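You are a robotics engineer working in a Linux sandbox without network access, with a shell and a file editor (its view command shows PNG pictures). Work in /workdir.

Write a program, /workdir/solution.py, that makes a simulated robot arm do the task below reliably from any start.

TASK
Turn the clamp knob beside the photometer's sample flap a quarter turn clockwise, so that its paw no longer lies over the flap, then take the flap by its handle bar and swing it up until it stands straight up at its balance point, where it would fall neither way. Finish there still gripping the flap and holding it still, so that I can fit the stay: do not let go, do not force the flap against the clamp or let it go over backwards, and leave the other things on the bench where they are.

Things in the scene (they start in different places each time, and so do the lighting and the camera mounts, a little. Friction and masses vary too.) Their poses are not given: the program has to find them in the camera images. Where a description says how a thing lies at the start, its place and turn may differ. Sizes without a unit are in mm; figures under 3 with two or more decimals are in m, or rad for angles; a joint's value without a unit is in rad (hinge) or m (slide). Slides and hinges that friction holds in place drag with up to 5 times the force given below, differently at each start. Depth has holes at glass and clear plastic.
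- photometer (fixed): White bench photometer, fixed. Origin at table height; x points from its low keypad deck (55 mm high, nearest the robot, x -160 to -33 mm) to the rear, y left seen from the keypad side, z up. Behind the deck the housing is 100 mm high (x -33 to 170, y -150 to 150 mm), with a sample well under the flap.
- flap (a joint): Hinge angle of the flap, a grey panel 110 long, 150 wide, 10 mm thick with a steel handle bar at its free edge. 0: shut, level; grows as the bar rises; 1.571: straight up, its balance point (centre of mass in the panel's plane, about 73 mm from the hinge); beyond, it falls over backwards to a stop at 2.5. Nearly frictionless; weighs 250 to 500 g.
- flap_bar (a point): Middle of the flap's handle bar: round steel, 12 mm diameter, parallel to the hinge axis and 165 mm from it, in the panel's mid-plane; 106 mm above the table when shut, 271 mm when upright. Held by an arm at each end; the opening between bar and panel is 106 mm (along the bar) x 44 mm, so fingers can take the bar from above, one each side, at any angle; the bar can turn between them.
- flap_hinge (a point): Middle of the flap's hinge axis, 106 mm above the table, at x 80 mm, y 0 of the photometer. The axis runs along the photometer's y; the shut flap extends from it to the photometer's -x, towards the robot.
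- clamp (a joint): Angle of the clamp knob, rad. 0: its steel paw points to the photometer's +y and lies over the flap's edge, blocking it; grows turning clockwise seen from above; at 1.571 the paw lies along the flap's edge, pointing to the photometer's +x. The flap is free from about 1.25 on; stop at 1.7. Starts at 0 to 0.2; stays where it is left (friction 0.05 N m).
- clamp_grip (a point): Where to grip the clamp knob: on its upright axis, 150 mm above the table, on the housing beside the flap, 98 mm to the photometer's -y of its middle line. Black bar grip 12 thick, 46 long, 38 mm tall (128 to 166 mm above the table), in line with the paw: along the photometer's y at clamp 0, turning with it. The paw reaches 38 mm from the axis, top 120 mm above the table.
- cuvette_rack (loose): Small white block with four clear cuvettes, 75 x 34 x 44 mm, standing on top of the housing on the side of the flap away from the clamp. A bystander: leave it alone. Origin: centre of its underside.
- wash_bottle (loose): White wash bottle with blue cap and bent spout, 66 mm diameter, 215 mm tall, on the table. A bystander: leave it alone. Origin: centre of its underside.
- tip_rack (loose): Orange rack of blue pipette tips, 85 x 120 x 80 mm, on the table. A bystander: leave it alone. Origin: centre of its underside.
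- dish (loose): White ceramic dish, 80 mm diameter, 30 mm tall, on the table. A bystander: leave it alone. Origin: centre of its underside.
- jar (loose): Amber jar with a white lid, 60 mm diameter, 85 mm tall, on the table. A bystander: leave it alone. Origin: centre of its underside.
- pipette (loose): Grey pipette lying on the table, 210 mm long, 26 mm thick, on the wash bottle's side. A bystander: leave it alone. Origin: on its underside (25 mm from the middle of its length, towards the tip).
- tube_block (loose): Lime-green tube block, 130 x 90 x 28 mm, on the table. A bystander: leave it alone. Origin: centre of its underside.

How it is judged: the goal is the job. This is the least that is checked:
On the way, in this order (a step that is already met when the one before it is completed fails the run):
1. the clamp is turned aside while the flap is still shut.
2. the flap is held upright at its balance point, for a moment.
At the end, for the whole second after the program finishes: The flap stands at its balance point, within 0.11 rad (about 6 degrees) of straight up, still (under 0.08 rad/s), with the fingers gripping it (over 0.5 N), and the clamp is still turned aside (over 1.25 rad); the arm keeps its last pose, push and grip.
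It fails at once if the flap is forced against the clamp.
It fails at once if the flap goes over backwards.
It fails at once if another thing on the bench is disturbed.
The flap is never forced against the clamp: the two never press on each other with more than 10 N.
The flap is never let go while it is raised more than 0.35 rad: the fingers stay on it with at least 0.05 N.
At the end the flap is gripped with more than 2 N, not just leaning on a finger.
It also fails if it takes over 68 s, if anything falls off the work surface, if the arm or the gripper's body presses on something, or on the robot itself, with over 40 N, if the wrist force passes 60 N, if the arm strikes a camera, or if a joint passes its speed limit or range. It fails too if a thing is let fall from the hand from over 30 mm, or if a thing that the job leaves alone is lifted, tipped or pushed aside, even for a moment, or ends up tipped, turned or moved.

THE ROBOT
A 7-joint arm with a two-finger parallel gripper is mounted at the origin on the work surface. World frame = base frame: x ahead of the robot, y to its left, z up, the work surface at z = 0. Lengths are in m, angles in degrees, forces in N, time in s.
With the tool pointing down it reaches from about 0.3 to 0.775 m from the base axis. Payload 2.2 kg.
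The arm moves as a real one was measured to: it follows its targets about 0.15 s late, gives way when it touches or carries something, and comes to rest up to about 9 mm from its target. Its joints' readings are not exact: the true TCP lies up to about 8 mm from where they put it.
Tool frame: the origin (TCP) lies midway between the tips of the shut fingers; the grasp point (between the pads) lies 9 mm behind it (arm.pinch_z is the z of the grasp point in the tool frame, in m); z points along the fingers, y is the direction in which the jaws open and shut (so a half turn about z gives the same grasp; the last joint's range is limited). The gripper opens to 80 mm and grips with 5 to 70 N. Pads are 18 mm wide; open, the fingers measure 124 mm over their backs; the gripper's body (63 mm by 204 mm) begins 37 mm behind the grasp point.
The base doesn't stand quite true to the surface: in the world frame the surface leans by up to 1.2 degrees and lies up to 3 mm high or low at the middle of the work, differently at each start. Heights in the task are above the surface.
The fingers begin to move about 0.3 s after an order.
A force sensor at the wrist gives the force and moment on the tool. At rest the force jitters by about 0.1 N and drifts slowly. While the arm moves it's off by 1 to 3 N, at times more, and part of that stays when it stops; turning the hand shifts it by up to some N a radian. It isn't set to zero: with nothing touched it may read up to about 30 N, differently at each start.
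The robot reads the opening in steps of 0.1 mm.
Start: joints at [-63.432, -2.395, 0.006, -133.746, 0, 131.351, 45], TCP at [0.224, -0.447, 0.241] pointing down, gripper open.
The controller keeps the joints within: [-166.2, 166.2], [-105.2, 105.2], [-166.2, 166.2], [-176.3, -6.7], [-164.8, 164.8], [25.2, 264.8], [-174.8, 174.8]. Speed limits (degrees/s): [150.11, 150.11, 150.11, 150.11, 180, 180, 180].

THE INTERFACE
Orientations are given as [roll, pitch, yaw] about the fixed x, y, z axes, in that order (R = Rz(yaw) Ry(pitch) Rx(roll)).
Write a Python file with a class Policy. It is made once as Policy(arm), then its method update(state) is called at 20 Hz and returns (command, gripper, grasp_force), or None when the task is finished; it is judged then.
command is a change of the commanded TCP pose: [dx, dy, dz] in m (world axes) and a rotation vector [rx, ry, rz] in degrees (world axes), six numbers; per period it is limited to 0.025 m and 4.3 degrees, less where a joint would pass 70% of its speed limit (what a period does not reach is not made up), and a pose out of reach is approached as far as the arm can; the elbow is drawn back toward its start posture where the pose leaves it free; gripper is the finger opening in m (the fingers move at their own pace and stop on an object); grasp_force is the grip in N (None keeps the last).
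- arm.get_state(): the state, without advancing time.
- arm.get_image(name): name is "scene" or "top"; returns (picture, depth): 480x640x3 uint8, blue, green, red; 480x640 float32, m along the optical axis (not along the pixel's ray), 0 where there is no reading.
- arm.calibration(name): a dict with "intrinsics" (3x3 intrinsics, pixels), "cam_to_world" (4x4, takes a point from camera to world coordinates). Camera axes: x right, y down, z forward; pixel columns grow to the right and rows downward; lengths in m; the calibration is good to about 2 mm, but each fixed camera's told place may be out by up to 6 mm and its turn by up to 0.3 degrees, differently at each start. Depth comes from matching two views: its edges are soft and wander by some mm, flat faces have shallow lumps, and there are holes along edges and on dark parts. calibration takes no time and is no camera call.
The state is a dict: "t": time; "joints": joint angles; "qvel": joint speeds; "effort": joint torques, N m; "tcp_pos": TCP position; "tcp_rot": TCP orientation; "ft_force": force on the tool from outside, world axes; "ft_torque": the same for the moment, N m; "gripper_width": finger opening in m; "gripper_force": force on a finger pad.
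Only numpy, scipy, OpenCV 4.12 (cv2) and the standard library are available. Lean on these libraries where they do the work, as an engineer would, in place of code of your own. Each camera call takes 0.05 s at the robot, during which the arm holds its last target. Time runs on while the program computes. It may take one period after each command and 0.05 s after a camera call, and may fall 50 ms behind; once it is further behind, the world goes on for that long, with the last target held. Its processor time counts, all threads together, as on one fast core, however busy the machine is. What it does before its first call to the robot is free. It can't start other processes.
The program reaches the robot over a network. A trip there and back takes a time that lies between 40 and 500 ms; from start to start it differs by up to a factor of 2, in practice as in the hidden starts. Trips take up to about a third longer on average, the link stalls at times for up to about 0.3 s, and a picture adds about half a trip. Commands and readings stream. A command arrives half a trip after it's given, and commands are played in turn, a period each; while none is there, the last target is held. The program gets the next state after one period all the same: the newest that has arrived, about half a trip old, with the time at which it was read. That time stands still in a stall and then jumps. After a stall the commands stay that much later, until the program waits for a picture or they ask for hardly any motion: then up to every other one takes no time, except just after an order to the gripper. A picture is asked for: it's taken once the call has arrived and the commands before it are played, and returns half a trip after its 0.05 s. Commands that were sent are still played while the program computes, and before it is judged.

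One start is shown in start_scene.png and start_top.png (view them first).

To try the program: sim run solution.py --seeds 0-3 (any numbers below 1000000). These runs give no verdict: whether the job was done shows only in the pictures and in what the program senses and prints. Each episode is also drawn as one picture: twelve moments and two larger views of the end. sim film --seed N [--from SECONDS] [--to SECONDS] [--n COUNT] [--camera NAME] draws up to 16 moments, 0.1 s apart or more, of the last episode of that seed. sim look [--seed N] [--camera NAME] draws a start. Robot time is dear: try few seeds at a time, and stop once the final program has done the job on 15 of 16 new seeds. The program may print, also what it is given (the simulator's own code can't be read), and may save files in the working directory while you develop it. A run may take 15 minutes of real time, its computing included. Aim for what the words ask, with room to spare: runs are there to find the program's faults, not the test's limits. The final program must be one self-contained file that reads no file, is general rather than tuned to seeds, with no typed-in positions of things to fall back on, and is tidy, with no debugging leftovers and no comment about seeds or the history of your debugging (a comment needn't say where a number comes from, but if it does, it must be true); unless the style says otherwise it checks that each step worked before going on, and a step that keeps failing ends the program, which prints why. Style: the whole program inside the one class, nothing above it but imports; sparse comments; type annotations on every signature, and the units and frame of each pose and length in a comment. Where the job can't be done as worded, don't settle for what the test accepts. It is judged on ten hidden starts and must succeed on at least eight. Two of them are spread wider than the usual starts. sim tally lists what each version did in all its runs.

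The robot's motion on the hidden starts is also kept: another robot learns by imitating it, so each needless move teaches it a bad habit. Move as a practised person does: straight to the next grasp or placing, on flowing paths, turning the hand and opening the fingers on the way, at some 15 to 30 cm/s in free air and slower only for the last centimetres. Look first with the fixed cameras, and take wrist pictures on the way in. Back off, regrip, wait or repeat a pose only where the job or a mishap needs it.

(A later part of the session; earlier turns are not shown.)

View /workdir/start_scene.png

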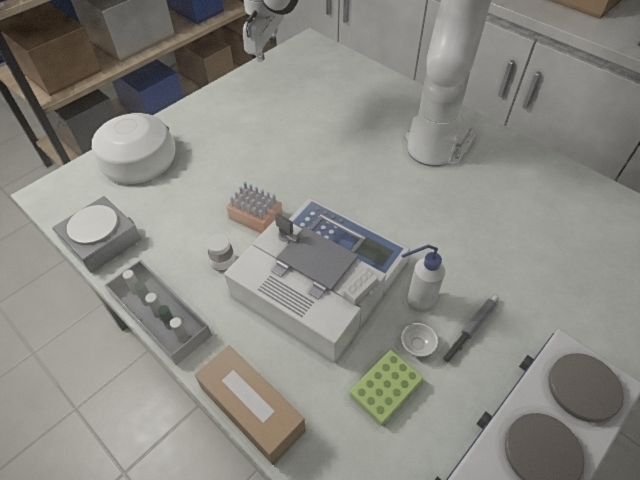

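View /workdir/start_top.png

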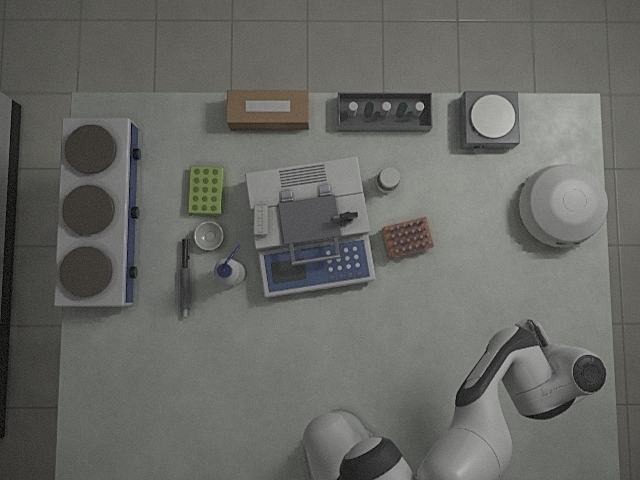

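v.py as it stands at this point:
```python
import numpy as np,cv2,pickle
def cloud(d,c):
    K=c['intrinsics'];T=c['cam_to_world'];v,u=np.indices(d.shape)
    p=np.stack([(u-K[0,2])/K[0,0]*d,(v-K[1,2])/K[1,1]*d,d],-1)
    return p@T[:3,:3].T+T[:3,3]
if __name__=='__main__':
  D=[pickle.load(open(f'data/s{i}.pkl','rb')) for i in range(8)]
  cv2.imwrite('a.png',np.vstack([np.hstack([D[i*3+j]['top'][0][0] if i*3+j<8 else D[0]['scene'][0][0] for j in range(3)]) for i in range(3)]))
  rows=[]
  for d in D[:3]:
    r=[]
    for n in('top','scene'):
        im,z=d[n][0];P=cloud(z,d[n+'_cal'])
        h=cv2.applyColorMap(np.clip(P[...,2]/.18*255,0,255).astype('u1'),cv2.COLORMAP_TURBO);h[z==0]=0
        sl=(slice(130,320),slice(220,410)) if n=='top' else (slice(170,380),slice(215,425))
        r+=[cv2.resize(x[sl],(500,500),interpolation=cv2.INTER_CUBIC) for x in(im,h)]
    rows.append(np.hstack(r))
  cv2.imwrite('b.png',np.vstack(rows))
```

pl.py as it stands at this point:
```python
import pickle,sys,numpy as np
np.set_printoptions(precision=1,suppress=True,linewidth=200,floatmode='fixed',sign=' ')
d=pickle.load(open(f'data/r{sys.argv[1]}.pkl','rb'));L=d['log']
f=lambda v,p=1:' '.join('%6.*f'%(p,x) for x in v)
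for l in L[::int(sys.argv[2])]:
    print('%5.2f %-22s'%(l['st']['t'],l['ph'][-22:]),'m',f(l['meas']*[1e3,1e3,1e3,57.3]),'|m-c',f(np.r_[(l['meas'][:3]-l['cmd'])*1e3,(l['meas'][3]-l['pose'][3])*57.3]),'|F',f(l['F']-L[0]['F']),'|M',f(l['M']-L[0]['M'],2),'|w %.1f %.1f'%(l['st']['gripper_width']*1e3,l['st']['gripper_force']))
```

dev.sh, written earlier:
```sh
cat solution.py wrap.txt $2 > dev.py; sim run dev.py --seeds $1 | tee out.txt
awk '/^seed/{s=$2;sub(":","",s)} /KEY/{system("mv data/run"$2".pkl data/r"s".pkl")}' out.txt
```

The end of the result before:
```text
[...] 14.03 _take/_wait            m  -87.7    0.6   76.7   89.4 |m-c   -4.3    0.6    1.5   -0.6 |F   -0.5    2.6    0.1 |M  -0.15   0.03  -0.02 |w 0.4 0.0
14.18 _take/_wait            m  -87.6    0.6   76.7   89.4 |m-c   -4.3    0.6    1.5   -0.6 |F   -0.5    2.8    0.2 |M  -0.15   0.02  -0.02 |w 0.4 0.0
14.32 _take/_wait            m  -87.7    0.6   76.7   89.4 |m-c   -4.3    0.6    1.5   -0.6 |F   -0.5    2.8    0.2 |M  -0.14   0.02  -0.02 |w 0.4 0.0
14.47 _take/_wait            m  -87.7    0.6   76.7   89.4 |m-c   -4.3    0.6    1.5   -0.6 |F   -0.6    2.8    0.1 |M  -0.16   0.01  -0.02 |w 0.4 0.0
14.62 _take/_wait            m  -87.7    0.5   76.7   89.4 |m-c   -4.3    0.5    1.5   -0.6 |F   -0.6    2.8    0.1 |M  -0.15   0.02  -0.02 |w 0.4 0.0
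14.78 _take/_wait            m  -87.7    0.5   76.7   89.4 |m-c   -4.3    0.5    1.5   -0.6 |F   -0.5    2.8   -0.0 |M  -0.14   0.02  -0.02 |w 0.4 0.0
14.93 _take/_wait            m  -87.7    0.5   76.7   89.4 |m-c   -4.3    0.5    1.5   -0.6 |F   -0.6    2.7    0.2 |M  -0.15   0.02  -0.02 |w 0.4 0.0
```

```bash
cd /workdir; cat > z.py <<'E'
import pickle,sys,cv2,numpy as np
out=[]
for s in sys.argv[1:]:
    d=pickle.load(open(f'data/r{s}.pkl','rb'));n,(im,z),c=d['pics'][-1]
    T=c['cam_to_world'];p=d['log'][-1]['st']['tcp_pos'];q=c['intrinsics']@((p-T[:3,3])@T[:3,:3]);u,v=(q[:2]/q[2]).astype(int)
    out.append(cv2.resize(im[v-60:v+60,u-60:u+60],None,fx=7,fy=7,interpolation=cv2.INTER_CUBIC))
cv2.imwrite('a.png',np.hstack(out))
E
python3 z.py 1 0; sim film --seed 1 --from 8 --to 9.2 --n 4 --camera side
```

View /workdir/a.png

```text
refused: cameras: scene, top
```

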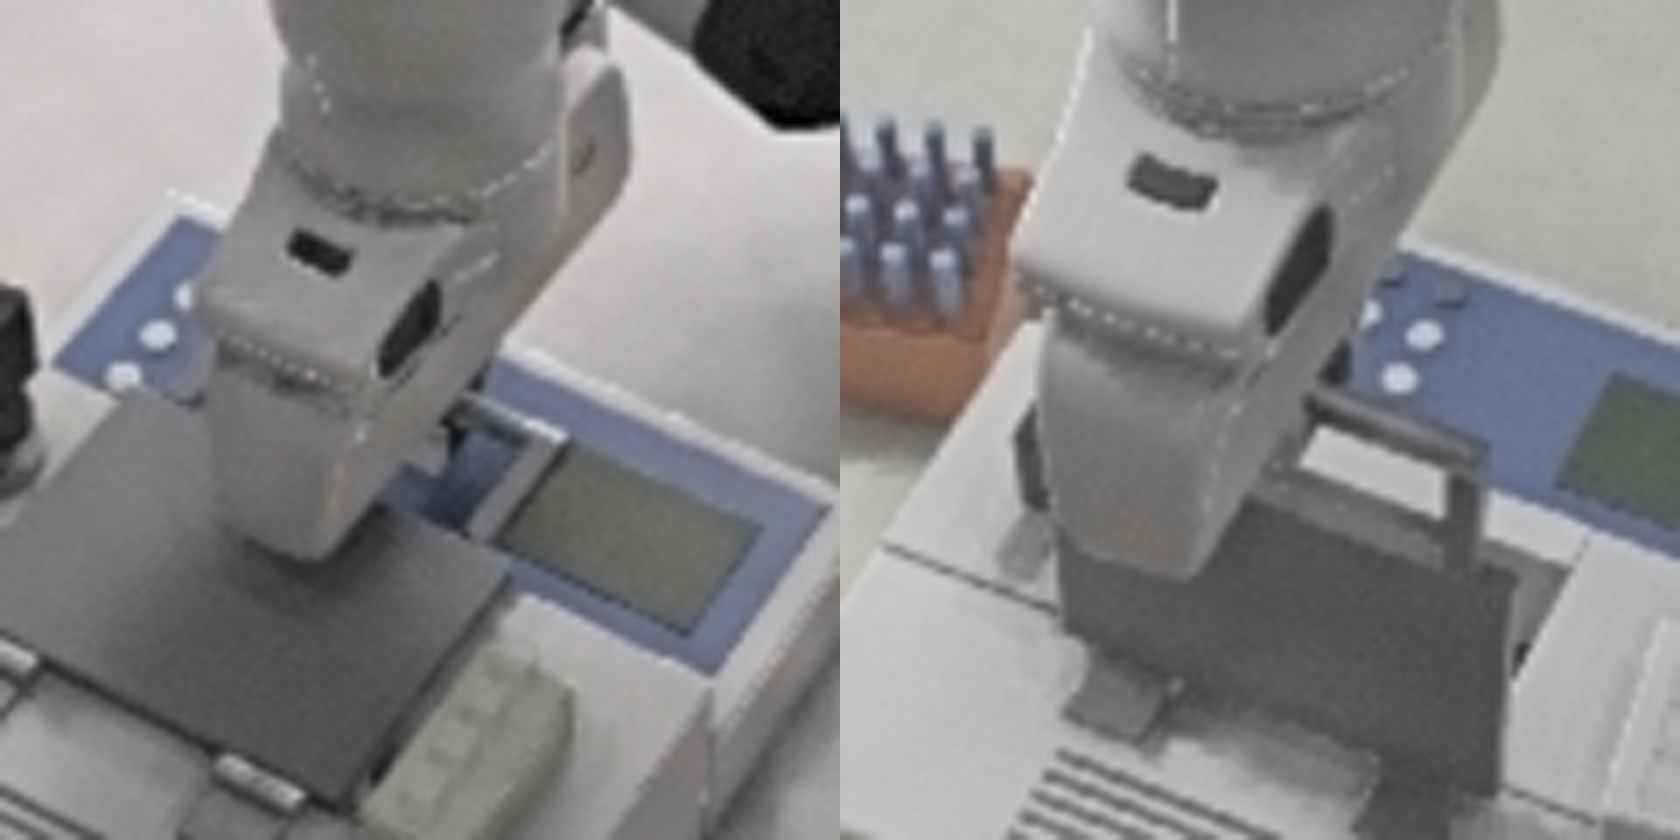

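```bash
cd /workdir; cat > touch.txt <<'E'
def _run(self):
    kx=self._survey()
    self.target_pos = np.array(self.state["tcp_pos"]);self.target_rot = Rotation.from_euler("xyz", self.state["tcp_rot"], degrees=True)
    self.pose = self._measured();self.force_zero = np.array(self.state["ft_force"])
    knob = np.array([kx, self.KNOB_Y, self.KNOB_Z + self.arm.pinch_z, np.pi / 2 - 0.1])
    self.phase='a'
    yield from self._follow(self._way_to_knob(knob),.27,20)
    yield from self._wait(lambda:False,.3)
    self.arm.get_image('top');self.arm.get_image('scene');self.phase='pic'
    yield from self._wait(lambda:False,.1)
    self.phase='b'
    g=np.array([-.015,0,.128,np.pi/2])
    yield from self._follow(np.linspace(self.pose,self.pose+[0,0,.05,0],20),.2,20)
    self.opening=0
    yield from self._follow(self._curve([self.pose,self.pose+[0,.03,0,0],g+[0,0,.05,0],g]),.2,20)
    self.phase='touch';f0=None
    for i in range(90):
        if i==10:f0=self.state['ft_force'][2]
        if f0 is not None and self.state['ft_force'][2]-f0>5:break
        yield self._command(self.pose-[0,0,.0006,0])
    print('touch',self._measured()*1e3)
Policy._run=_run
E
bash dev.sh 0-5 touch.txt | grep -E "touch|Stop|ran"; for i in 0 1 2 3 4 5; do cp data/r$i.pkl data/t$i.pkl; done
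cat > h.py <<'E'
import pickle,cv2,numpy as np
from v import cloud
from scipy.spatial.transform import Rotation as Ro
rows=[]
def get(i):
    d=pickle.load(open(f'data/t{i}.pkl','rb'));l=[l for l in d['log'] if l['ph']=='pic'][-1];r={}
    for n,(im,z),c in d['pics'][2:4]:
        R,o=d['frames'][n];P=((cloud(z,c)-o)@R-l['meas'][:3])@Ro.from_euler('z',l['meas'][3]-np.pi/2).as_matrix()
        k=(z>0)&(abs(P[...,0])<.13)&(abs(P[...,1])<.08)&(P[...,2]>.03)&(P[...,2]<.35);r[n]=P[k],im[k]
    return r,111-d['log'][-1]['meas'][2]*1e3
if __name__=='__main__':
  for i in range(4):
    r,t=get(i);row=[]
    for n,(P,c) in r.items():
        A=np.zeros((480,540,3),'u1');B=np.zeros((480,390,3),'u1')
        col=cv2.applyColorMap(((P[:,2]*1e3%64)*4).astype('u1')[:,None],cv2.COLORMAP_TURBO)[:,0]
        for j in np.argsort(P[:,2]):
            p=P[j];cv2.circle(A,(int(270+p[0]*2e3),int(240-p[1]*2e3)),2,col[j].tolist(),-1)
            if abs(p[1])<.015:cv2.circle(B,(int(195+p[0]*1.5e3),int(500-p[2]*1.5e3)),1,(255,255,255),-1)
        row+=[A,B]
    rows.append(np.hstack(row))
  cv2.imwrite('a.png',np.vstack(rows))
E
python3 h.py
```

View /workdir/a.png

```text
seed 0: ran (9.96 s, 0.14 s of it while the program computed)
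    touch [-1.80837062e+01 -9.97280365e-01  1.12718311e+02  1.57415814e+03]
seed 1: ran (10.13 s, 0.13 s of it while the program computed)
    touch [-1.80074370e+01 -8.94846002e-01  1.12745326e+02  1.57611754e+03]
seed 2: ran (9.82 s, 0.13 s of it while the program computed)
    touch [ -17.96621566   -2.03729795  113.21222405 1581.78754118]
seed 3: ran (9.97 s, 0.13 s of it while the program computed)
    touch [-1.86909915e+01  3.01410603e-01  1.12310949e+02  1.57024102e+03]
seed 4: ran (9.88 s, 0.12 s of it while the program computed)
    touch [-1.80769337e+01 -6.00154699e-01  1.13726133e+02  1.58273475e+03]
seed 5: ran (10.04 s, 0.12 s of it while the program computed)
    touch [-1.76317720e+01 -1.33033304e+00  1.12661070e+02  1.57628362e+03]
```

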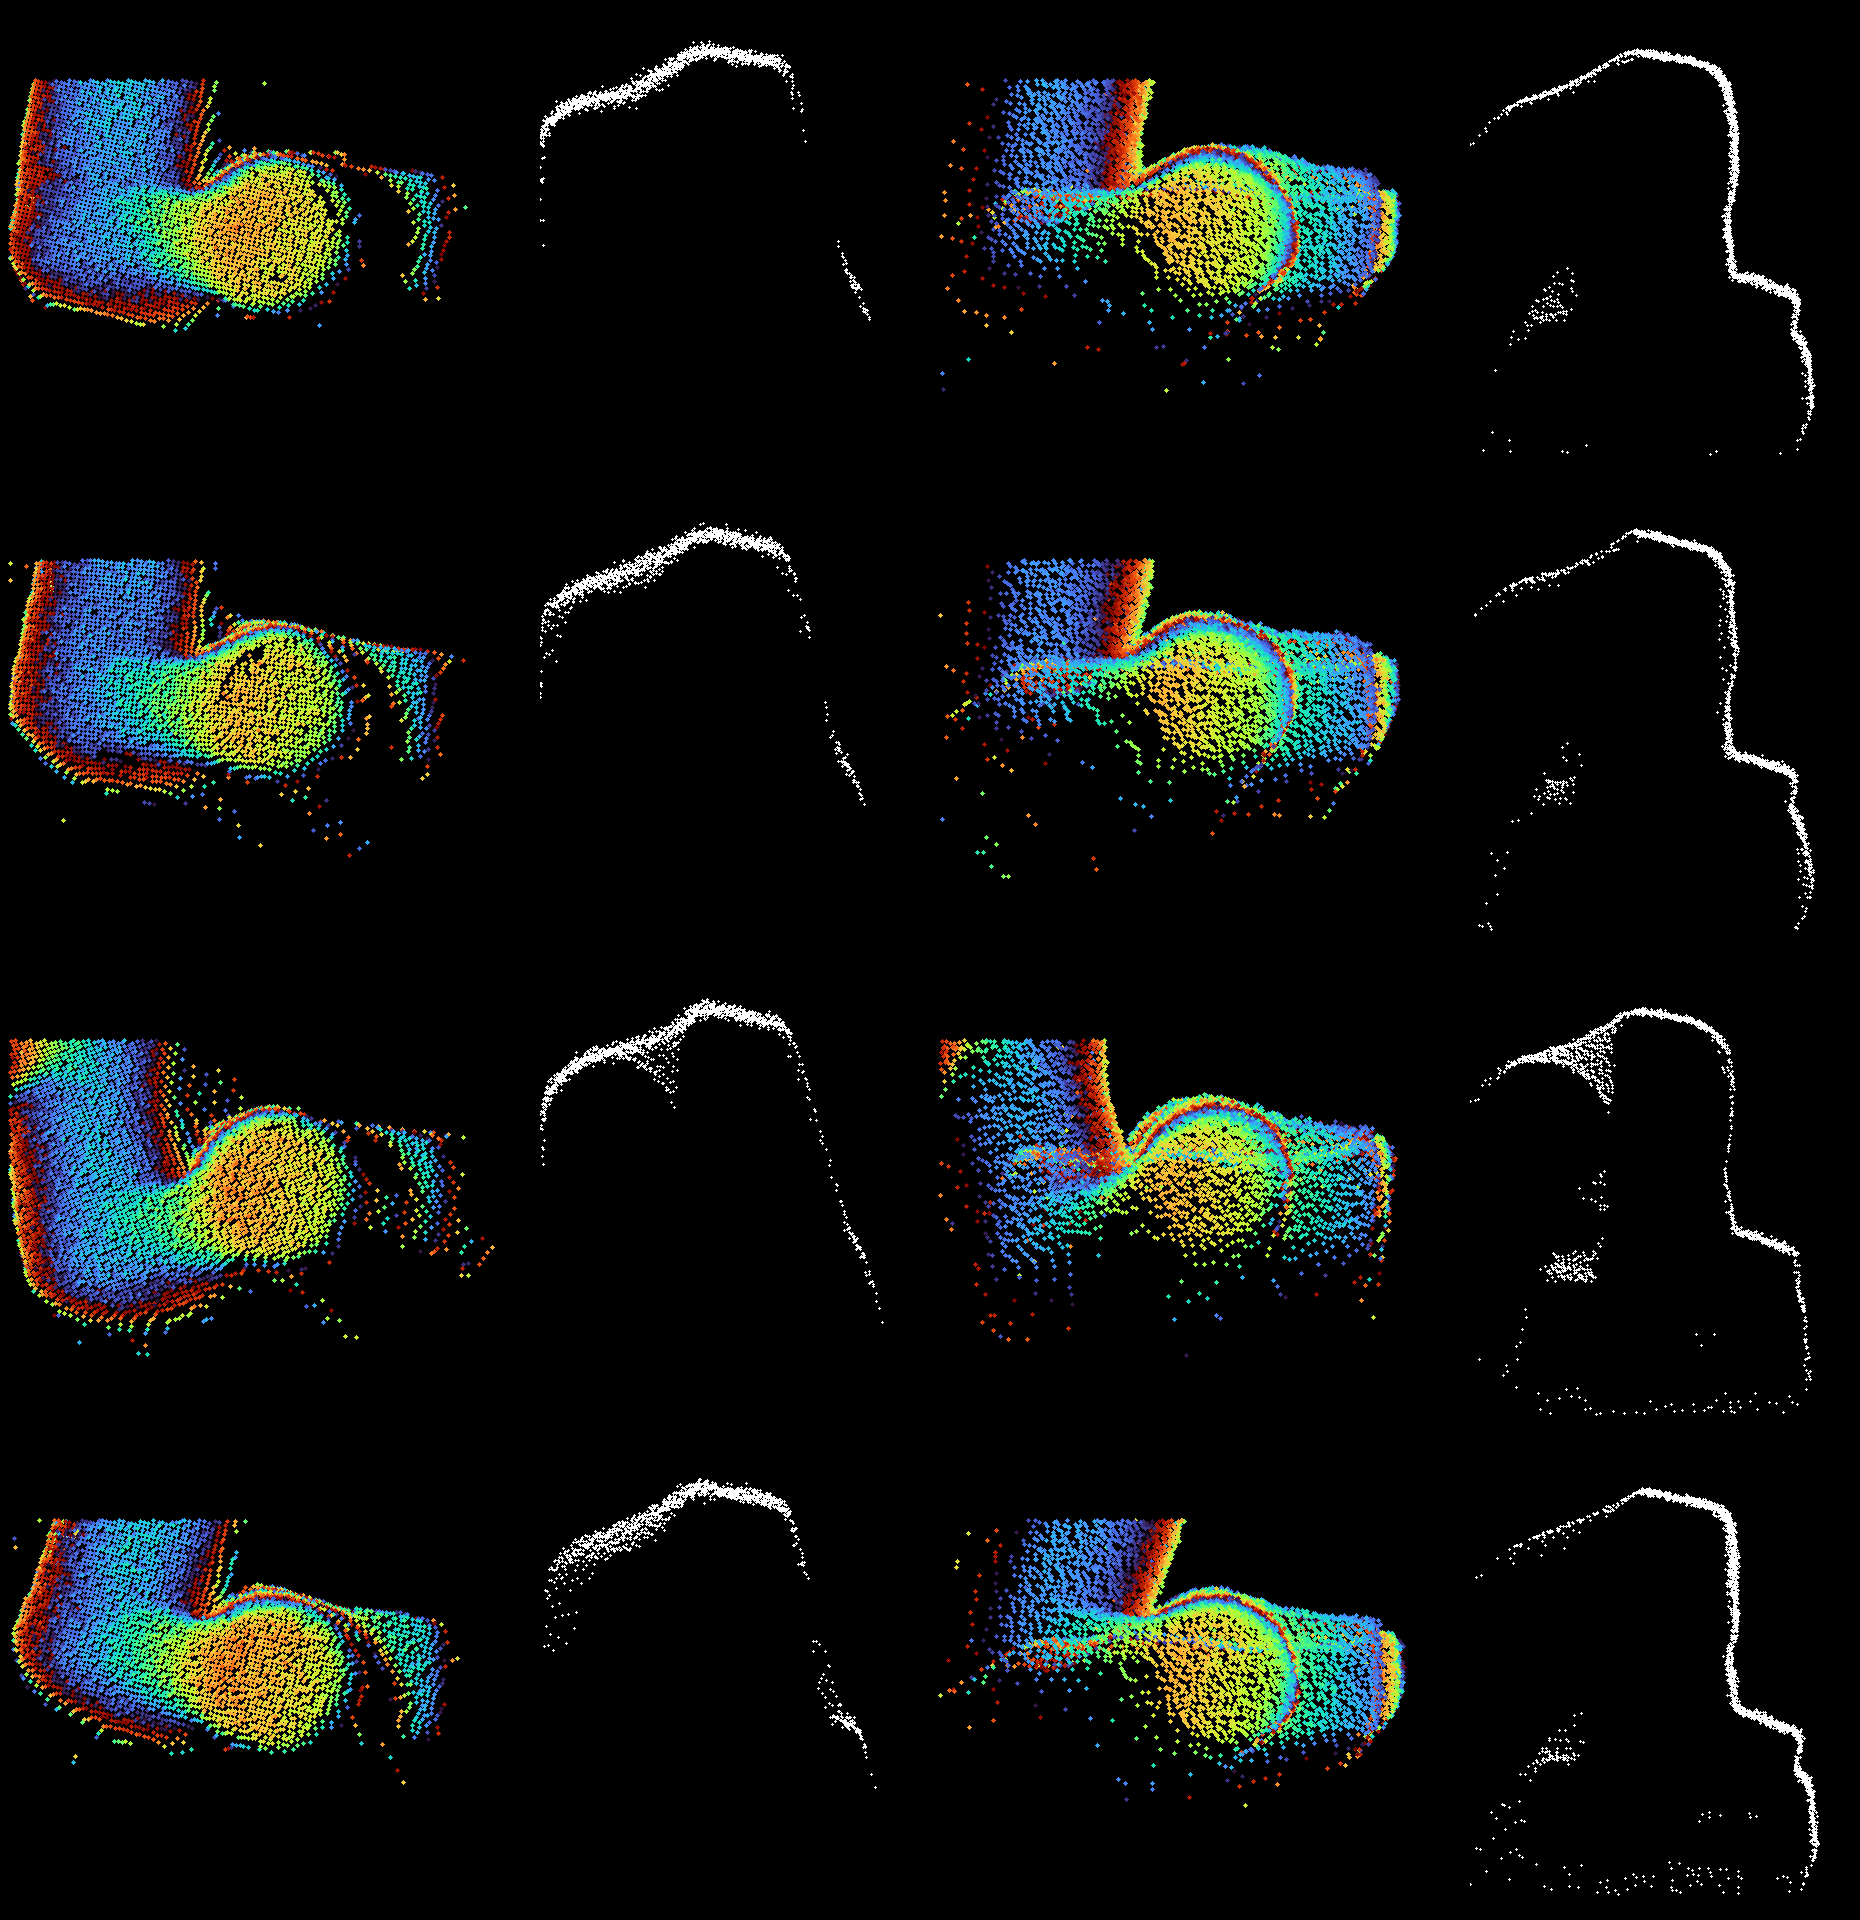

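```bash
cd /workdir; python3 pl.py 3 2 | tail -n 9; cat > h2.py <<'E'
from h import *
for i in range(6):
    r,t=get(i);d=pickle.load(open(f'data/t{i}.pkl','rb'))
    print(i,'true-meas %.1f'%t,[(n,round(np.median(P[(np.hypot(P[:,0],P[:,1])<.022)&(P[:,2]>.27),2])*1e3-t,1)) for n,(P,c) in r.items()],d['origin'][2].round(4))
E
python3 h2.py
```

```text
 7.46 touch                  m  -18.7    0.1  120.9   90.3 |m-c   -3.7    0.1    5.5    0.3 |F   -1.2   -0.3   -0.4 |M  -0.02   0.06  -0.06 |w 0.4 0.0
 7.56 touch                  m  -18.7    0.1  119.8   90.3 |m-c   -3.7    0.1    5.6    0.3 |F   -0.8   -0.8   -0.6 |M  -0.03   0.05  -0.07 |w 0.4 0.0
 7.66 touch                  m  -18.7    0.1  118.6   90.2 |m-c   -3.7    0.1    5.6    0.2 |F   -1.1   -0.7   -0.4 |M  -0.02   0.05  -0.07 |w 0.4 0.0
 7.76 touch                  m  -18.7    0.1  117.4   90.2 |m-c   -3.7    0.1    5.6    0.2 |F   -1.1   -0.4   -0.4 |M  -0.02   0.05  -0.07 |w 0.4 0.0
 7.86 touch                  m  -18.7    0.2  116.2   90.2 |m-c   -3.7    0.2    5.6    0.2 |F   -1.1   -0.7   -0.3 |M  -0.02   0.04  -0.07 |w 0.4 0.0
 7.96 touch                  m  -18.7    0.2  115.0   90.1 |m-c   -3.7    0.2    5.6    0.1 |F   -0.9   -0.5   -0.2 |M  -0.02   0.05  -0.07 |w 0.4 0.0
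 8.06 touch                  m  -18.7    0.3  113.8   90.1 |m-c   -3.7    0.3    5.6    0.1 |F   -0.7   -0.6   -0.3 |M  -0.02   0.05  -0.07 |w 0.4 0.0
 8.16 touch                  m  -18.7    0.3  112.6   90.0 |m-c   -3.7    0.3    5.6    0.0 |F   -1.1   -0.5   -0.5 |M  -0.02   0.06  -0.07 |w 0.4 0.0
 8.26 touch                  m  -18.7    0.3  112.3   90.0 |m-c   -3.7    0.3    6.5   -0.0 |F   -4.1    1.1    4.7 |M   0.31   0.67  -0.04 |w 0.4 2.3
0 true-meas -1.7 [('top', np.float64(298.2)), ('scene', np.float64(296.9))] 0.0026
1 true-meas -1.7 [('top', np.float64(296.0)), ('scene', np.float64(295.3))] -0.0009
2 true-meas -2.2 [('top', np.float64(299.4)), ('scene', np.float64(298.5))] -0.0026
3 true-meas -1.3 [('top', np.float64(299.1)), ('scene', np.float64(297.4))] -0.0018
4 true-meas -2.7 [('top', np.float64(295.9)), ('scene', np.float64(295.9))] 0.0018
5 true-meas -1.7 [('top', np.float64(300.2)), ('scene', np.float64(296.4))] -0.0002
```

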